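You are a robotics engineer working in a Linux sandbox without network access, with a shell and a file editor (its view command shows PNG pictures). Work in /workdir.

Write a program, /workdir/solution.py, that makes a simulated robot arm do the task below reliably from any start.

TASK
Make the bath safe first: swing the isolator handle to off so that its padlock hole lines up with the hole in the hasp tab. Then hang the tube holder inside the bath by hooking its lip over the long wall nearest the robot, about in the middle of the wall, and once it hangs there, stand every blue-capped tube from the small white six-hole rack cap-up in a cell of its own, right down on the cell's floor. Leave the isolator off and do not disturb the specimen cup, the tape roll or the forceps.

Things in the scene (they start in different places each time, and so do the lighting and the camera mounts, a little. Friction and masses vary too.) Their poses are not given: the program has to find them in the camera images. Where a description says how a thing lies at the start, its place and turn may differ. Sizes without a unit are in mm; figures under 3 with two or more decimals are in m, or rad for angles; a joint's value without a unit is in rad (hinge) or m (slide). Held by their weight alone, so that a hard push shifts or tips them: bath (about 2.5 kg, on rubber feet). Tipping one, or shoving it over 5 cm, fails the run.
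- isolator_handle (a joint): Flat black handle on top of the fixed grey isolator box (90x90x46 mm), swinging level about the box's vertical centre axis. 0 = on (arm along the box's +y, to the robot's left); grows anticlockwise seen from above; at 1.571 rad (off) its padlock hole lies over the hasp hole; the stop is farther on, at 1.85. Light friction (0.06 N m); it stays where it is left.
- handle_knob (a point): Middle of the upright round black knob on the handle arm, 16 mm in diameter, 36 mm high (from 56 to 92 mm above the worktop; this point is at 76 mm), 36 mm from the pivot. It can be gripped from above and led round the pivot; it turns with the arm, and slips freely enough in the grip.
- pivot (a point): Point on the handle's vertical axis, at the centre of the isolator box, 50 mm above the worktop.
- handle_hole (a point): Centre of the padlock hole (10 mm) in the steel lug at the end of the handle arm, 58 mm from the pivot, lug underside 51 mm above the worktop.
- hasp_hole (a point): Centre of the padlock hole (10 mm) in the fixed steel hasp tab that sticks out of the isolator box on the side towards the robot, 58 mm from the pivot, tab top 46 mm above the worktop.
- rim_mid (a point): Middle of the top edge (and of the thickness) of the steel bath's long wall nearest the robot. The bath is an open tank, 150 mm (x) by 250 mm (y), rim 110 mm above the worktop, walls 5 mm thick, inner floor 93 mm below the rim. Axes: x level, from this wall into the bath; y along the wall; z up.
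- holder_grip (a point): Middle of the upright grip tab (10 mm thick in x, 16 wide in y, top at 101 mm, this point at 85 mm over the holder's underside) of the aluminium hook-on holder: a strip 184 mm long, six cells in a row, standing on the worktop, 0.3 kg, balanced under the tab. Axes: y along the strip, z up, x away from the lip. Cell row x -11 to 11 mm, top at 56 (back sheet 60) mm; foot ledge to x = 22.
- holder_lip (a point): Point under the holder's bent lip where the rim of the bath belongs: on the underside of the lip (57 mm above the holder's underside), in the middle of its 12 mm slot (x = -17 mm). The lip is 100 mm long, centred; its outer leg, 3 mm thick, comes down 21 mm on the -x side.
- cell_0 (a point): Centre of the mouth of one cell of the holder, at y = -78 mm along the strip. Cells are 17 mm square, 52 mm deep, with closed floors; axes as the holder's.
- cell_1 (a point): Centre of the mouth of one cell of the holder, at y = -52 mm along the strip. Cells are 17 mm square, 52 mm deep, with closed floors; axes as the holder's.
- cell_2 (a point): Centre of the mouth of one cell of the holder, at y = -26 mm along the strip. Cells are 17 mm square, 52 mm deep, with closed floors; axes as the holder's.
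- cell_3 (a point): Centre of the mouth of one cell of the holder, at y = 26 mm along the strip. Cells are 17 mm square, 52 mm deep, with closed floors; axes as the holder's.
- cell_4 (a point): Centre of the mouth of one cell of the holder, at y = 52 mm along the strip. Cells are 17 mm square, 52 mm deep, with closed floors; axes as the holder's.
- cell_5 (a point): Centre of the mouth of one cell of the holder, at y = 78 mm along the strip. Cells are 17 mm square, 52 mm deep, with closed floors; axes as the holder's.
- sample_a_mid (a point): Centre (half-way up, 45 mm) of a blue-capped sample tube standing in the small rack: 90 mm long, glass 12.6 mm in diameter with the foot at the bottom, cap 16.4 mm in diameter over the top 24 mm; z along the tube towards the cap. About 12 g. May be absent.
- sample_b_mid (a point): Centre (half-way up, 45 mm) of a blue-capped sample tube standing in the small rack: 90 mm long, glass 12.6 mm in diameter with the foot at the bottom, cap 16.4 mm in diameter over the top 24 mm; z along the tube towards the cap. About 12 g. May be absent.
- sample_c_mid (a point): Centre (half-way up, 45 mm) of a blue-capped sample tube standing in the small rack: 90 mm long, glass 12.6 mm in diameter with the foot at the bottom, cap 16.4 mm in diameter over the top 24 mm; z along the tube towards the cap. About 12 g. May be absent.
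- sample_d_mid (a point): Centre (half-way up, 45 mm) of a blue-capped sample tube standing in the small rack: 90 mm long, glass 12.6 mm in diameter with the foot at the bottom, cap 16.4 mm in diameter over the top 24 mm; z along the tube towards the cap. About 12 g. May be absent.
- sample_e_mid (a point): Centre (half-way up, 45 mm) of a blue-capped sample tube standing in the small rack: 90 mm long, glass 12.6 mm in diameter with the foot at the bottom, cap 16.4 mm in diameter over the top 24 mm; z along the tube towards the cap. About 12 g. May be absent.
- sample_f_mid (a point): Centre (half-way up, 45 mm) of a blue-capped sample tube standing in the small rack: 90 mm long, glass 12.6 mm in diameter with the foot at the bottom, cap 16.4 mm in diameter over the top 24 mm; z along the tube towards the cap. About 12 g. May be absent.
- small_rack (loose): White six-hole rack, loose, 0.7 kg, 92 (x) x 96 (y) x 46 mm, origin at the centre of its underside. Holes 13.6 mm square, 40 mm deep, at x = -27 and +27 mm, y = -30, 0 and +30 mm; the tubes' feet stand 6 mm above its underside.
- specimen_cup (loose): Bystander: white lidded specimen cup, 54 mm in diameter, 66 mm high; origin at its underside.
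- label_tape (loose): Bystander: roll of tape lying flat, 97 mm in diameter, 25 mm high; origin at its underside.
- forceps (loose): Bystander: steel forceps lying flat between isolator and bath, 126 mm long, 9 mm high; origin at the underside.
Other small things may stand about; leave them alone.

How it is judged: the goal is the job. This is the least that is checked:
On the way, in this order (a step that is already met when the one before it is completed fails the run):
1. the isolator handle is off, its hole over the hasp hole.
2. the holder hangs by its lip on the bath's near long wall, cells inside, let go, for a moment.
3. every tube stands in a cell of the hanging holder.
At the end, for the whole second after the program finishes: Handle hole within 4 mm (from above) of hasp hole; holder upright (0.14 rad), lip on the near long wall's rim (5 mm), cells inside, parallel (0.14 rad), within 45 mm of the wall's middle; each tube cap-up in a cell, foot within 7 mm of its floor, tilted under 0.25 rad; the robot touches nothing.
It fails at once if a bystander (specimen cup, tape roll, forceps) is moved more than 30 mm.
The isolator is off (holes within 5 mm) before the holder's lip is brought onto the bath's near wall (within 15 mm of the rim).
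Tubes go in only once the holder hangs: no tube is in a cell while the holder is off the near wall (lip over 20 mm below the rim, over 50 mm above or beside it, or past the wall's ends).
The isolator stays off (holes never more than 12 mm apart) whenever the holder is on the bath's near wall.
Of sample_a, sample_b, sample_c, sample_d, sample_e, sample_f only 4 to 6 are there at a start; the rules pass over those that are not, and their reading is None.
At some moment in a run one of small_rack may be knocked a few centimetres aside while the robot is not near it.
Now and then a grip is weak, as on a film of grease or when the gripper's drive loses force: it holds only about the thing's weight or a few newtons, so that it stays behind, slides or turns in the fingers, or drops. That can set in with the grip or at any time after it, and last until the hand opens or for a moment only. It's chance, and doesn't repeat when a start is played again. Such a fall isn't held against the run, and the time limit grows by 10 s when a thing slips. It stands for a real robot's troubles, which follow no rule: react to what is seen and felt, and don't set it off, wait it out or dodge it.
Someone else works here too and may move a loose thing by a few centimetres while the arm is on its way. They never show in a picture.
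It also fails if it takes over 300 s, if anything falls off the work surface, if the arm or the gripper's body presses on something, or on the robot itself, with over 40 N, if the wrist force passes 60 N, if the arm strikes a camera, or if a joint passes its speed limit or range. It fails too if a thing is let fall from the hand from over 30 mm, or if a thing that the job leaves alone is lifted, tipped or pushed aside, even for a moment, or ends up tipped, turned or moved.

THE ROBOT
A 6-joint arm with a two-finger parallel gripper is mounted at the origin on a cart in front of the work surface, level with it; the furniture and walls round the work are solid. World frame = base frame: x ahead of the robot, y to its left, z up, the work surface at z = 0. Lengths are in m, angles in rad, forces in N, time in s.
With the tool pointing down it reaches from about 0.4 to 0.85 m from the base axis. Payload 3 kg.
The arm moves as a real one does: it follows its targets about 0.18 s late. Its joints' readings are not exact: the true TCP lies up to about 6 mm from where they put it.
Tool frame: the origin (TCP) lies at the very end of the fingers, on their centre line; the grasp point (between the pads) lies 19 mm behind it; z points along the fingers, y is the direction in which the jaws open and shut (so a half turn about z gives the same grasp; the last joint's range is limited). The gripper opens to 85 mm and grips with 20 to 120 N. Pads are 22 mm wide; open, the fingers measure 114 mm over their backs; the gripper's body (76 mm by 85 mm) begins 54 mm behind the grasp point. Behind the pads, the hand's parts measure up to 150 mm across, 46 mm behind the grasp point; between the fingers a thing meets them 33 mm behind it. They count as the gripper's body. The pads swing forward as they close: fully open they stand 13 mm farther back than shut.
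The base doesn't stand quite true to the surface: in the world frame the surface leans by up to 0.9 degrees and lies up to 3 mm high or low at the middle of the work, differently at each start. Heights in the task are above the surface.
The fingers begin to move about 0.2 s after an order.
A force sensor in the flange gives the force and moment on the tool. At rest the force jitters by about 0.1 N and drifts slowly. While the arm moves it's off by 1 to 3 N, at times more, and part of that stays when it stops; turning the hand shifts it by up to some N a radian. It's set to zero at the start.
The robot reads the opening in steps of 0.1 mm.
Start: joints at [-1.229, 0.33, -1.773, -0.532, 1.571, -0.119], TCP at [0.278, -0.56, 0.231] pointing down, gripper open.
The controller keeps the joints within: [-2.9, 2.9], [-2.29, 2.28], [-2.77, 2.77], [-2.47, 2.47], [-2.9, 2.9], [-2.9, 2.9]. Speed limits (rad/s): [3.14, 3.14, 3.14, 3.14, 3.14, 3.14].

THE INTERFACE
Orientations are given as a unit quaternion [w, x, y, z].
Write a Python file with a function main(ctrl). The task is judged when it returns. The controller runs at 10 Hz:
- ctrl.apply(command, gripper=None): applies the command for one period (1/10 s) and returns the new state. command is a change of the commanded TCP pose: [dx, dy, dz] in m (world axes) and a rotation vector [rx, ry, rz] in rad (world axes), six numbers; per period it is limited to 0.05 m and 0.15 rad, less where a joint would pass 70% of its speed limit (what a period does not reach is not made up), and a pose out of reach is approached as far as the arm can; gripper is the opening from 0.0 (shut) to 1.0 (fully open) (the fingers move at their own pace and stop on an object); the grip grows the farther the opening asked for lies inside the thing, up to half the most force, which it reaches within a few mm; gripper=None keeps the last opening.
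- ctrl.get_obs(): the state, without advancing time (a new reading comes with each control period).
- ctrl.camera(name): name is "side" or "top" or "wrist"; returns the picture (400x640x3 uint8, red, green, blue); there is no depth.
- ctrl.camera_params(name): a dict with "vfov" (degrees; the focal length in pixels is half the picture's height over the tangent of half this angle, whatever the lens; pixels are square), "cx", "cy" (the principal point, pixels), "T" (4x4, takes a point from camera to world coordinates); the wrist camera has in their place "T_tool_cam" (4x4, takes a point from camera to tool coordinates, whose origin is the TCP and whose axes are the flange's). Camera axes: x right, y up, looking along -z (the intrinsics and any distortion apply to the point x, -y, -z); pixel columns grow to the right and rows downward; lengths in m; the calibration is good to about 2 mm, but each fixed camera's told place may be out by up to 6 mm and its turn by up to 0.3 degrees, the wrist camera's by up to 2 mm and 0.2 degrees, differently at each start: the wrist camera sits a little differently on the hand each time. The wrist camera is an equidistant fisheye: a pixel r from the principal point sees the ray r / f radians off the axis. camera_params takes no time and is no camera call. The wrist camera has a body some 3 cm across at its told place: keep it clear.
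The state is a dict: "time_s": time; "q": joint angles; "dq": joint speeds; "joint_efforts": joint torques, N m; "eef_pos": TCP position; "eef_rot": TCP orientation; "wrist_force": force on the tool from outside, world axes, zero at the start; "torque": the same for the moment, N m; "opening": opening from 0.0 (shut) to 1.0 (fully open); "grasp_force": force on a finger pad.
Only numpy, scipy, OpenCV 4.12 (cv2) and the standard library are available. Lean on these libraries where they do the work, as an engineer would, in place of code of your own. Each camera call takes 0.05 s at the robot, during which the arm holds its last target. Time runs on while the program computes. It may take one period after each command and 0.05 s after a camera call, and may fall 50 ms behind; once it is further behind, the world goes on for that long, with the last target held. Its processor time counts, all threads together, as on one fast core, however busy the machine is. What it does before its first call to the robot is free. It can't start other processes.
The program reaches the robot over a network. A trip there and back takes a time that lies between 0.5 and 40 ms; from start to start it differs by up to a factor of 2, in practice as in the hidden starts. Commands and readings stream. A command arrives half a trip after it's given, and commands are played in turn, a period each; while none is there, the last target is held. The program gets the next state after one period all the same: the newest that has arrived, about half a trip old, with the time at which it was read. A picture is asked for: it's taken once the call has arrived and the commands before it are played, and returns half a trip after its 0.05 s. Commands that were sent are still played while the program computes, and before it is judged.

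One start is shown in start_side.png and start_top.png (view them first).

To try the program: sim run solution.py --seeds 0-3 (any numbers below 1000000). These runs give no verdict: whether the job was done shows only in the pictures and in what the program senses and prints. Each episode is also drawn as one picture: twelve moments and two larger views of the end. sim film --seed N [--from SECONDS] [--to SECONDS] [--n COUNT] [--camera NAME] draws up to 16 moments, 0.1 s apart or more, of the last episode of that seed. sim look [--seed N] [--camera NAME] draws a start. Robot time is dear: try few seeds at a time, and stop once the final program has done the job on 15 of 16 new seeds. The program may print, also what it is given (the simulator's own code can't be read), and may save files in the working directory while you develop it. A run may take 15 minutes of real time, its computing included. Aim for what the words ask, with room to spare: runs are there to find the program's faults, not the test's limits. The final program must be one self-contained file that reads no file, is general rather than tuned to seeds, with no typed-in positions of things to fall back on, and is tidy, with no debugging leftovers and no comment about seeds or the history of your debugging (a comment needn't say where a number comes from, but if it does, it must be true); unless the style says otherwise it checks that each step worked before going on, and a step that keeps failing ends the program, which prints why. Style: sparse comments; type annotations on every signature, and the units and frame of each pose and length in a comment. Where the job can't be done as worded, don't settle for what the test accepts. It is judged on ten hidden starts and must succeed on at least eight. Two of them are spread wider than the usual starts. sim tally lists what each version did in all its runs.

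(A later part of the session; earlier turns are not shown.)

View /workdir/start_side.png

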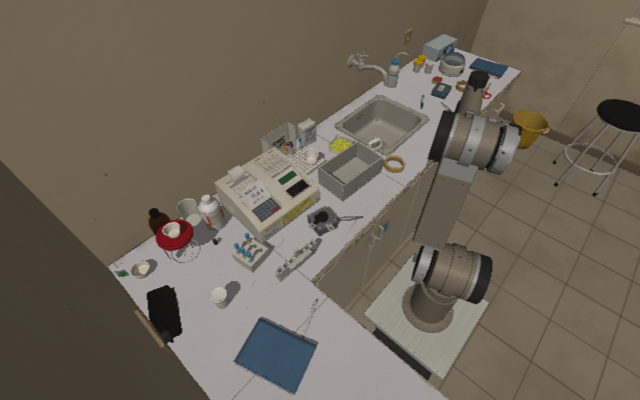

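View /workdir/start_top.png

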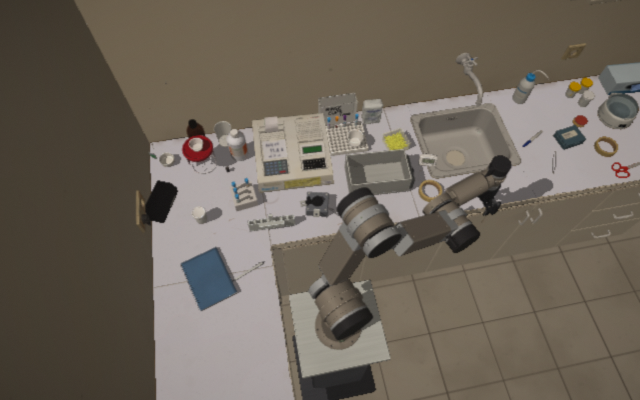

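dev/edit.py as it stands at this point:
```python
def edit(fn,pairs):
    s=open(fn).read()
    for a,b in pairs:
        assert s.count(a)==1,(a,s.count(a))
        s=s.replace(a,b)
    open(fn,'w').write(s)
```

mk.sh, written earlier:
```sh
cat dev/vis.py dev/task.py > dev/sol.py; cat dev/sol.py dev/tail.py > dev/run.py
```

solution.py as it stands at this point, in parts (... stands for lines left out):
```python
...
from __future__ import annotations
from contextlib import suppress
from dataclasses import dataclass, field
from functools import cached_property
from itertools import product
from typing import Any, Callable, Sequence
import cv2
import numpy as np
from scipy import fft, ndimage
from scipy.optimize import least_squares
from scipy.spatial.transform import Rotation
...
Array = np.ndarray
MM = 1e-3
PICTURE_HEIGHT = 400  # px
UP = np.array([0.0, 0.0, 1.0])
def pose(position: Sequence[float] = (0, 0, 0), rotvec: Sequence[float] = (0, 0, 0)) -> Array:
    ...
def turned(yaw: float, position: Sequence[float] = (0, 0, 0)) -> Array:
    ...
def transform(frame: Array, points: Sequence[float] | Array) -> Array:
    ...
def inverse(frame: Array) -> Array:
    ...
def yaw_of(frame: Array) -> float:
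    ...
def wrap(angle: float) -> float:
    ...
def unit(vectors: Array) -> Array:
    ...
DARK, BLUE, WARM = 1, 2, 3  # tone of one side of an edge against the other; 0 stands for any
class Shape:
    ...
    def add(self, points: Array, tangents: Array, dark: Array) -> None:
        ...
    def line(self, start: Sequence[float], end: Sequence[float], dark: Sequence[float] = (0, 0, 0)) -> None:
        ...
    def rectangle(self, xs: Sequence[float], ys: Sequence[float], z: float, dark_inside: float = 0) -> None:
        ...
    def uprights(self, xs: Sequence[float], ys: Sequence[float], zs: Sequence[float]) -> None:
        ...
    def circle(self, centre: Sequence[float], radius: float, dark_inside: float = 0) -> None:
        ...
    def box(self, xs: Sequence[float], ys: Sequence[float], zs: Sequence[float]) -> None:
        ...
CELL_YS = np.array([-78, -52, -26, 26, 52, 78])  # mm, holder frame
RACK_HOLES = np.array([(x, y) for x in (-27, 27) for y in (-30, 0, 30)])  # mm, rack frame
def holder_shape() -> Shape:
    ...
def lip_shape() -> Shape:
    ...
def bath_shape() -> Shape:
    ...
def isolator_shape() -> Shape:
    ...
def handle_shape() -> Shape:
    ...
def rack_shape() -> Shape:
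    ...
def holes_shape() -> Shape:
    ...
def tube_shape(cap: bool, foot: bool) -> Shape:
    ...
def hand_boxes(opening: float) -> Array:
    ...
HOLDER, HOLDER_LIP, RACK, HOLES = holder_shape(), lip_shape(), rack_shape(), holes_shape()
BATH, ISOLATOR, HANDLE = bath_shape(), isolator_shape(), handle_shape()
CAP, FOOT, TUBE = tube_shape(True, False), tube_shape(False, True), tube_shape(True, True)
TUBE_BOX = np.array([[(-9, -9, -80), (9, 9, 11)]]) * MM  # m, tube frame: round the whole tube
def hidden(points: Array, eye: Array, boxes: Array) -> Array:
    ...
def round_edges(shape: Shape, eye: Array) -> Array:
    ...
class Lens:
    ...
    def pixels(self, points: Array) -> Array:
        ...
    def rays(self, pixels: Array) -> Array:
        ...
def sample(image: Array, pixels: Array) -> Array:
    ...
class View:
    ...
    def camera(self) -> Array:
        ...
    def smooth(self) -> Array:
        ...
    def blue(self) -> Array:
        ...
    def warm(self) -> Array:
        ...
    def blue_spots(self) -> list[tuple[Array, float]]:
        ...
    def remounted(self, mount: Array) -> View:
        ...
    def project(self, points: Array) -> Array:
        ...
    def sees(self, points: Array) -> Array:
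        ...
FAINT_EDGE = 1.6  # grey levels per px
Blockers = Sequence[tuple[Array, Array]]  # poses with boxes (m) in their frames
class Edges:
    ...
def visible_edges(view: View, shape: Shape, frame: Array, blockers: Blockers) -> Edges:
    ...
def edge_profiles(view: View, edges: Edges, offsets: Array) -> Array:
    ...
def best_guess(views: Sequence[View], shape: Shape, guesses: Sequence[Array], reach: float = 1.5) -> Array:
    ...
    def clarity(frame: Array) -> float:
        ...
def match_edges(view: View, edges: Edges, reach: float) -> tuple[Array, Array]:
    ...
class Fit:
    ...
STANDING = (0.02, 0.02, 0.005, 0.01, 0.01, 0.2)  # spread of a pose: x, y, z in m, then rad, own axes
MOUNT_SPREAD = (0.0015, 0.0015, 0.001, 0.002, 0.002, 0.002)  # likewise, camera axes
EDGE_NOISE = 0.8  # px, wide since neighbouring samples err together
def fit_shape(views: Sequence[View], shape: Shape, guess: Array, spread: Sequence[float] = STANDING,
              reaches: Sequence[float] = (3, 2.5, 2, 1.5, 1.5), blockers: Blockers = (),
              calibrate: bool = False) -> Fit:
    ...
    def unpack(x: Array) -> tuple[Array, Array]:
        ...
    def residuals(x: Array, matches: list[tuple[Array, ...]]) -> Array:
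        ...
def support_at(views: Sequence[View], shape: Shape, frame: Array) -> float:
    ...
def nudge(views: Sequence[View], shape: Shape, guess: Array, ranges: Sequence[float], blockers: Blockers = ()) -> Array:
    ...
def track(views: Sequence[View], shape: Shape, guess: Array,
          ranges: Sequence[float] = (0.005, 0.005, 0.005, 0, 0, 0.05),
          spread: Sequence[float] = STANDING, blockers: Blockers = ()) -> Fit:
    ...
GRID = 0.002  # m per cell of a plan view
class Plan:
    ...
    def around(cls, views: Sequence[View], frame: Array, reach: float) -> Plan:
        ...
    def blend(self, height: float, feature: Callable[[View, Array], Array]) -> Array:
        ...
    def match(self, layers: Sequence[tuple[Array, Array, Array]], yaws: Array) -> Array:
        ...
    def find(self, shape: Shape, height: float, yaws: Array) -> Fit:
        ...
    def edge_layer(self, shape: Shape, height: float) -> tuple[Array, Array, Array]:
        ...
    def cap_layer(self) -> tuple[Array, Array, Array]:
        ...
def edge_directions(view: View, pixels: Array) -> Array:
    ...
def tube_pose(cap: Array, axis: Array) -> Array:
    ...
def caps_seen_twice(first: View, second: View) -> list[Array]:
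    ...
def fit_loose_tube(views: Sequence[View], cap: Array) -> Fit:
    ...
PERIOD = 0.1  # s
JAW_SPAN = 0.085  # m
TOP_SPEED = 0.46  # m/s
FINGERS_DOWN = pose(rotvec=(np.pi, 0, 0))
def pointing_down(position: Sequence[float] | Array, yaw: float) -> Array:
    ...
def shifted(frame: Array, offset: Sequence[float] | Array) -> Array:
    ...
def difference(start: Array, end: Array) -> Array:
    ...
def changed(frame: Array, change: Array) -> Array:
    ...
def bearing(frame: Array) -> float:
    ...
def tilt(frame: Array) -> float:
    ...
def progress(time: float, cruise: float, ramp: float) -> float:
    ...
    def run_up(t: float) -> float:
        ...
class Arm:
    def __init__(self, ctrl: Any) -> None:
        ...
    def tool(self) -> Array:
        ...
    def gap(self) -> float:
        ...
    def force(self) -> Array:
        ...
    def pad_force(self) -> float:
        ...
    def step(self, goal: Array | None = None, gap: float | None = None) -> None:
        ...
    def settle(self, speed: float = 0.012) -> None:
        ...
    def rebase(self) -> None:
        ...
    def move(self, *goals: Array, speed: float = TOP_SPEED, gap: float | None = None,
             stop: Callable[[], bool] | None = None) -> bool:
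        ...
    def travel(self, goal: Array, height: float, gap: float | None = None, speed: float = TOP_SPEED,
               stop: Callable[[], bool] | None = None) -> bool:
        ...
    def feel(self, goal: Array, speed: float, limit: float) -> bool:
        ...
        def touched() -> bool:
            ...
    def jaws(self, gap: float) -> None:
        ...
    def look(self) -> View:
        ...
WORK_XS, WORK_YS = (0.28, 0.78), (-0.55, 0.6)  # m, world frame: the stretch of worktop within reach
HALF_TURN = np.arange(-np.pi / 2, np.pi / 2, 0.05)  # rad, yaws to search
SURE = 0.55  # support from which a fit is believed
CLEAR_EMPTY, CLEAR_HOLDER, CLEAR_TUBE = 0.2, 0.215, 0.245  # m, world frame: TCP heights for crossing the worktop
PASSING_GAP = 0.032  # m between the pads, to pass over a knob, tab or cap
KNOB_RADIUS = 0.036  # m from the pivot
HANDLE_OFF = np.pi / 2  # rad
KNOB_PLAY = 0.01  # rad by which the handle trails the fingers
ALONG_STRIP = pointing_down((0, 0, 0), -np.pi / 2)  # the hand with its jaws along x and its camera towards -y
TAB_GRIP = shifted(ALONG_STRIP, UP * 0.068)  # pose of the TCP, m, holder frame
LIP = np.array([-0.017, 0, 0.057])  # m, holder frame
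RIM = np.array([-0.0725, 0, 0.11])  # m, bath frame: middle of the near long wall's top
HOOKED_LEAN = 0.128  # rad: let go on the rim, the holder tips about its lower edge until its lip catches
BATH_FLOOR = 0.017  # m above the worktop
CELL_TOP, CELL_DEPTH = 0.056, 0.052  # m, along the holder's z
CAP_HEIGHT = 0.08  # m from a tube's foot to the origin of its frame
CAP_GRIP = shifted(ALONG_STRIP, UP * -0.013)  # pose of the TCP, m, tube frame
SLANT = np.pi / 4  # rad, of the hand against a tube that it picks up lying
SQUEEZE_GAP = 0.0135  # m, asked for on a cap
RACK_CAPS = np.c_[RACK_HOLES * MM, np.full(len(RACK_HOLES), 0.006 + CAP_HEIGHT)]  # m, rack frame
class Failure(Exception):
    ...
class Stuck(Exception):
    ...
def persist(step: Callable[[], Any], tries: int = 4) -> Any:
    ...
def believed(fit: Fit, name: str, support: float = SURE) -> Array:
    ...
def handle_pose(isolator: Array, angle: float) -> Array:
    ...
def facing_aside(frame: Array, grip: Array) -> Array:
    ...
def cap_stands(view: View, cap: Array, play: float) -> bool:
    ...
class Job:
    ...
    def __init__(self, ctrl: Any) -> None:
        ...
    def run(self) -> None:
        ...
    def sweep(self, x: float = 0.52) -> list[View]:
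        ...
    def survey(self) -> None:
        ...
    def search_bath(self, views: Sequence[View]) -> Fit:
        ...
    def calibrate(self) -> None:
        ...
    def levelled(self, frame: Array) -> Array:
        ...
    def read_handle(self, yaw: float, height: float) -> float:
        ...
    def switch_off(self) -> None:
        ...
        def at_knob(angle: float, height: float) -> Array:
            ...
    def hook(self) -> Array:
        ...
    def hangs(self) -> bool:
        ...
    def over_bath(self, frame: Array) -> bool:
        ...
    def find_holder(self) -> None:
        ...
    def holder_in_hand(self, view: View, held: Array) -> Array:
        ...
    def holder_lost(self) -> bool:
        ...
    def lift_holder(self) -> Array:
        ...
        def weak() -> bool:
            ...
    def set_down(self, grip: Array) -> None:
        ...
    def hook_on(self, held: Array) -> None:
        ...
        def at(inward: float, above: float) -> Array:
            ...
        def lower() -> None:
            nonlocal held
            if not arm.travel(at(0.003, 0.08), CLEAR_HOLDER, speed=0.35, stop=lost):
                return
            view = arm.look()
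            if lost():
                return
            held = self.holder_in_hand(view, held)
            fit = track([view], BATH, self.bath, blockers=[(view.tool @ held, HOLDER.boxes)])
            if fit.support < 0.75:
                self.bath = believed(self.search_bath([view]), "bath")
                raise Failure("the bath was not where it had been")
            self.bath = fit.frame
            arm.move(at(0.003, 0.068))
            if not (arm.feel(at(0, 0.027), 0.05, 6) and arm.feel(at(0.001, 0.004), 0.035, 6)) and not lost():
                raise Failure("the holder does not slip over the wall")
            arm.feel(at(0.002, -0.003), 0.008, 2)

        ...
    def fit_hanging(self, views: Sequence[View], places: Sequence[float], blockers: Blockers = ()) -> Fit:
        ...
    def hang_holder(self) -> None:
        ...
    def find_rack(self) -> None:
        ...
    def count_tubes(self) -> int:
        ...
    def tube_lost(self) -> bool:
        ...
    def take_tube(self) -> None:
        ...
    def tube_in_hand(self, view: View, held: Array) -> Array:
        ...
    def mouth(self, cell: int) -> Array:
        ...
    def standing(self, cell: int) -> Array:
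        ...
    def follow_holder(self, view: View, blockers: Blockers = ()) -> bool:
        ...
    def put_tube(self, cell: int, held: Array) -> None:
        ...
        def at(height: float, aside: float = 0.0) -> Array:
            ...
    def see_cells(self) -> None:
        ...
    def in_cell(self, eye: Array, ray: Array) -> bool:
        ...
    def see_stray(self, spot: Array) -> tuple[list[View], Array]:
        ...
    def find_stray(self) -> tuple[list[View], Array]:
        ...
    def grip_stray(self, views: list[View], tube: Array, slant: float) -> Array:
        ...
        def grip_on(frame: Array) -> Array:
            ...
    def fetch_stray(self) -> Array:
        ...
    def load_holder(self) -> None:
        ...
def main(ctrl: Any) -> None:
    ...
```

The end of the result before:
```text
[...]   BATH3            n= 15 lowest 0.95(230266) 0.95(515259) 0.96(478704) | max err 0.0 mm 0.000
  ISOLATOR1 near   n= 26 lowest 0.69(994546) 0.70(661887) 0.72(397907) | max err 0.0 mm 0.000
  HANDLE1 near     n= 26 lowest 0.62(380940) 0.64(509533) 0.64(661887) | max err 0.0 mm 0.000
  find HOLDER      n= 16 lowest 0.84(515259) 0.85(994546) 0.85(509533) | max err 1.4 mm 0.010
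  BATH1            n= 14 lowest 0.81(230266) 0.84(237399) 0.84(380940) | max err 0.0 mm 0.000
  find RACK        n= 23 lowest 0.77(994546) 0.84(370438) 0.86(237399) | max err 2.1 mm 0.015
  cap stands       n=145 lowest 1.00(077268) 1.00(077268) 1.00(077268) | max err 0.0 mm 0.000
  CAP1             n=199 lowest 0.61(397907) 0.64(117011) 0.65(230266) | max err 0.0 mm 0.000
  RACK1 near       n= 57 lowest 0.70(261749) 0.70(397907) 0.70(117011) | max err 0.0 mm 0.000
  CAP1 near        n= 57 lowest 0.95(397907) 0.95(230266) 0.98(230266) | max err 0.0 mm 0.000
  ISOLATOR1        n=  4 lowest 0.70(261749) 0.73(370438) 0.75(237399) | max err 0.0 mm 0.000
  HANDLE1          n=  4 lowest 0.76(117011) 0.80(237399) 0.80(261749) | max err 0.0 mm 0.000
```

```bash
cd /workdir && PYTHONPATH=dev python3 - <<'E'
from edit import edit
edit('dev/task.py',[
('''                self.bath = believed(self.search_bath([view]), "bath")
                raise Failure("the bath was not where it had been")
            self.bath = fit.frame
''','''                fit = max(fit, self.search_bath([view]), key=lambda f: f.support)
            before, self.bath = self.bath, believed(fit, "bath")
            if np.linalg.norm(self.bath[:2, 3] - before[:2, 3]) > 0.01:
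                raise Failure("the bath was not where it had been")
'''),
])
E
sh dev/mk.sh; cp dev/sol.py solution.py && awk 'length>120{print FILENAME":"FNR": "length}' solution.py; python3 -m pyflakes solution.py; md5sum solution.py; time sim run solution.py --seeds 200-203 2>&1 | cut -c1-250 | tee final_a.log
```

```text
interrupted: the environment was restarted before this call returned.
```

Call bash:
```json
{"restart": true}
```

```bash
cd /workdir; ls -l solution.py dev/sol.py dev/task.py final_a.log; md5sum solution.py dev/sol.py; grep -n -E "before, self.bath|check_load|0.08\) / 0.24" solution.py dev/task.py; python3 -m pyflakes solution.py; cat final_a.log; pgrep -af "sim " ; timeout 30 sim tally | tail -6; ls -t pics | head -5
```

```text
-rw-r--r-- 1 agent agent 65309 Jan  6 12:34 dev/sol.py
-rw-r--r-- 1 agent agent 35638 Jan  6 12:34 dev/task.py
-rw-r--r-- 1 agent agent     0 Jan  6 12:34 final_a.log
-rw-r--r-- 1 agent agent 65309 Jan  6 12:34 solution.py
2c7adf1d8fa4922172ce7fa72373e29d  solution.py
2c7adf1d8fa4922172ce7fa72373e29d  dev/sol.py
solution.py:321:        return np.clip(((np.minimum(blue, 1.3 * green) - red) / (blue + 15) - 0.08) / 0.24, 0, 1)
solution.py:1068:            before, self.bath = self.bath, believed(fit, "bath")
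solution.py:1316:    def check_load(self, count: int) -> int:
solution.py:1348:                    count = self.check_load(count)
dev/task.py:438:            before, self.bath = self.bath, believed(fit, "bath")
dev/task.py:686:    def check_load(self, count: int) -> int:
dev/task.py:718:                    count = self.check_load(count)
version 10, dev/run3.py: 4 runs, on seeds 1-4; peak wrist force 2 N, highest fall 0 mm, largest shift of a thing to be left alone 0 mm
version 11, dev/run.py: 4 runs, on seeds 9,13-15; peak wrist force 22 N, highest fall 0 mm, largest shift of a thing to be left alone 57 mm
version 12, dev/run3.py: 2 runs, on seeds 14-15; peak wrist force 1 N, highest fall 0 mm, largest shift of a thing to be left alone 0 mm
version 13, dev/run.py: 5 runs, on seeds 15-18,100; peak wrist force 21 N, highest fall 2 mm, largest shift of a thing to be left alone 57 mm
version 14, solution.py: 4 runs, on seeds 100-103; peak wrist force 9 N, highest fall 1 mm, largest shift of a thing to be left alone 59 mm
version 15, solution.py as it stands: 4 runs, on seeds 200-203; peak wrist force 7 N, highest fall 0 mm, largest shift of a thing to be left alone 52 mm
film_49_100.png
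film_48_103.png
film_48_102.png
film_48_101.png
film_48_100.png
```

```bash
cd /workdir; PYTHONUNBUFFERED=1 timeout 770 sim run solution.py --seeds 100,200,201,202 > final_b.log 2>&1; echo rc $?; cut -c1-230 final_b.log; timeout 15 sim tally | tail -2; timeout 15 python3 - <<'E'
import cv2,glob,os,time
fs=sorted(f for f in glob.glob('pics/film_*.png') if time.time()-os.path.getmtime(f)<800 and f.split('_')[-1][:-4] in('100','200','201','202'))
fs+=['pics/film_48_%d.png'%s for s in (101,102,103)]
ims=[]
for f in fs:
    im=cv2.resize(cv2.imread(f)[675:],(960,360));cv2.putText(im,f[5:-4],(300,25),0,.8,(0,0,255),2);ims.append(im)
ims+=[ims[0]*0]*(len(ims)%2)
cv2.imwrite('z.png',cv2.vconcat([cv2.hconcat(ims[i:i+2]) for i in range(0,len(ims),2)]));print(fs)
E
```

View /workdir/z.png

```text
rc 0
seed 100: ran (118.39 s, 2.51 s of it while the program computed)
  peaks (forces smoothed over 0.04 s; joint_speed as a share of its limit): {'wrist_N': 9.91, 'joint_speed': 0.6}; upsets: ['small_rack knocked at 20.6 s']
  printed:
    The isolator is off, to within 0.014 rad.
    The holder hangs, leaning by 0.130 rad.
    The rack holds 5 tubes.
    Done: the isolator is off, the holder hangs and every tube stands in a cell.
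seed 200: ran (128.92 s, 2.53 s of it while the program computed)
  peaks (forces smoothed over 0.04 s; joint_speed as a share of its limit): {'wrist_N': 10.37, 'joint_speed': 0.59}
  printed:
    The isolator is off, to within 0.017 rad.
    The holder hangs, leaning by 0.129 rad.
    The rack holds 6 tubes.
    Done: the isolator is off, the holder hangs and every tube stands in a cell.
seed 201: ran (135.6 s, 2.56 s of it while the program computed)
  peaks (forces smoothed over 0.04 s; joint_speed as a share of its limit): {'wrist_N': 7.65, 'joint_speed': 0.59}; upsets: ['small_rack knocked at 45.2 s']
  printed:
    The isolator is off, to within 0.013 rad.
    The holder hangs, leaning by 0.130 rad.
    The rack holds 6 tubes.
    Trying again: the tube slips in the fingers
    Done: the isolator is off, the holder hangs and every tube stands in a cell.
seed 202: ran (123.05 s, 2.55 s of it while the program computed)
  peaks (forces smoothed over 0.04 s; joint_speed as a share of its limit): {'wrist_N': 5.28, 'joint_speed': 0.59}; upsets: ['small_rack knocked at 22.6 s']
  printed:
    The isolator is off, to within 0.009 rad.
    The holder hangs, leaning by 0.126 rad.
    The rack holds 5 tubes.
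    Trying again: the tube slips in the fingers
    Done: the isolator is off, the holder hangs and every tube stands in a cell.
seed 100 drawn, picture: /workdir/pics/film_57_100.png
seed 200 drawn, picture: /workdir/pics/film_57_200.png
seed 201 drawn, picture: /workdir/pics/film_57_201.png
seed 202 drawn, picture: /workdir/pics/film_57_202.png
4 run
version 14, solution.py: 4 runs, on seeds 100-103; peak wrist force 9 N, highest fall 1 mm, largest shift of a thing to be left alone 59 mm
version 15, solution.py as it stands: 8 runs, on seeds 100,200-203; peak wrist force 10 N, highest fall 1 mm, largest shift of a thing to be left alone 52 mm
['pics/film_57_100.png', 'pics/film_57_200.png', 'pics/film_57_201.png', 'pics/film_57_202.png', 'pics/film_48_101.png', 'pics/film_48_102.png', 'pics/film_48_103.png']
```

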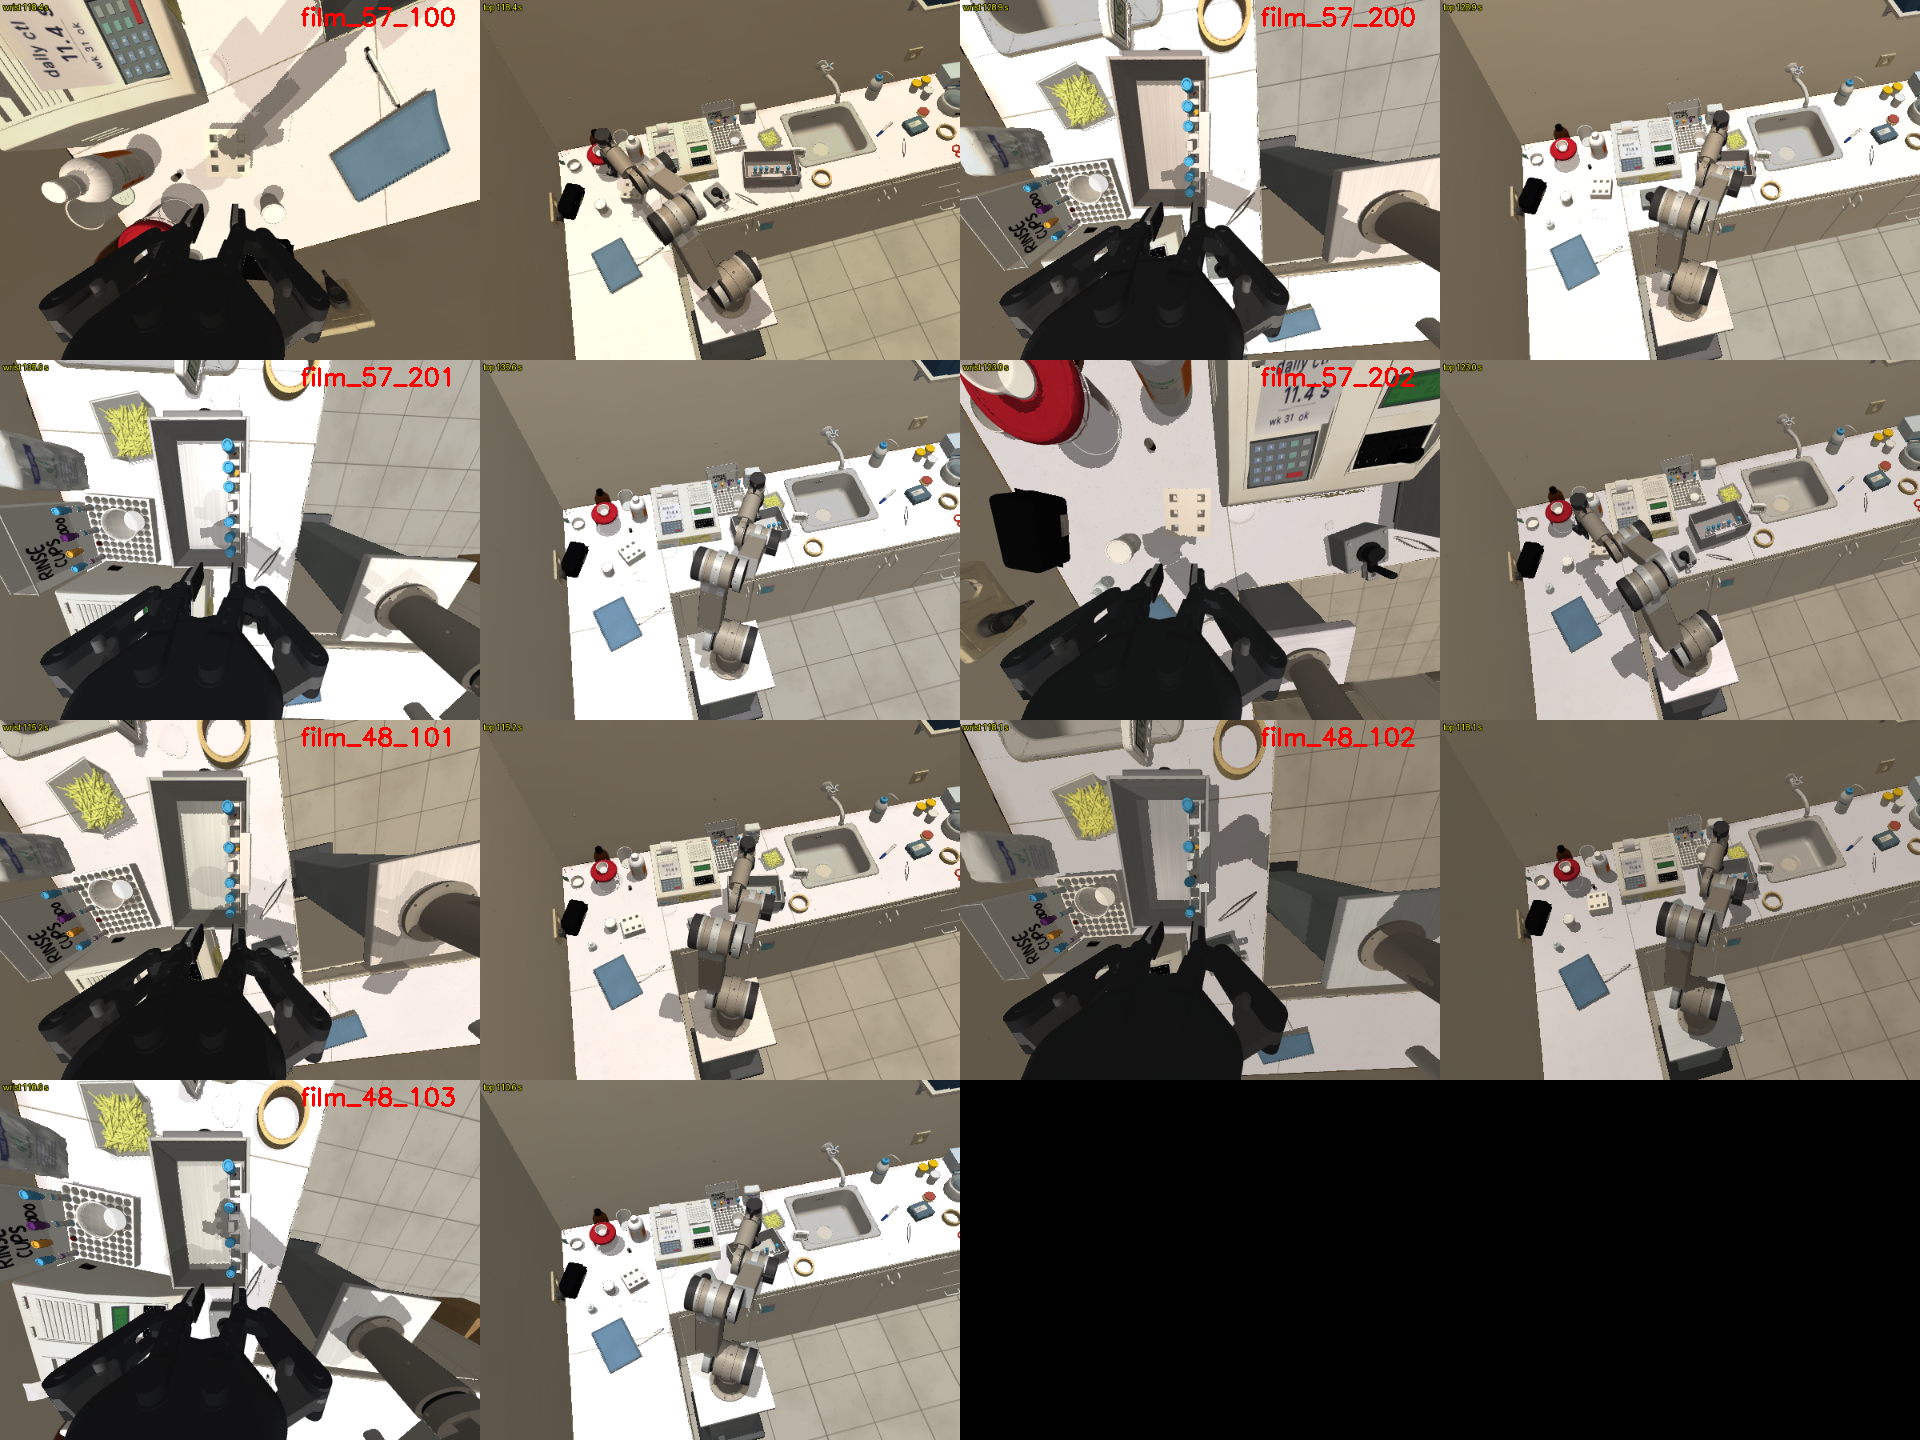

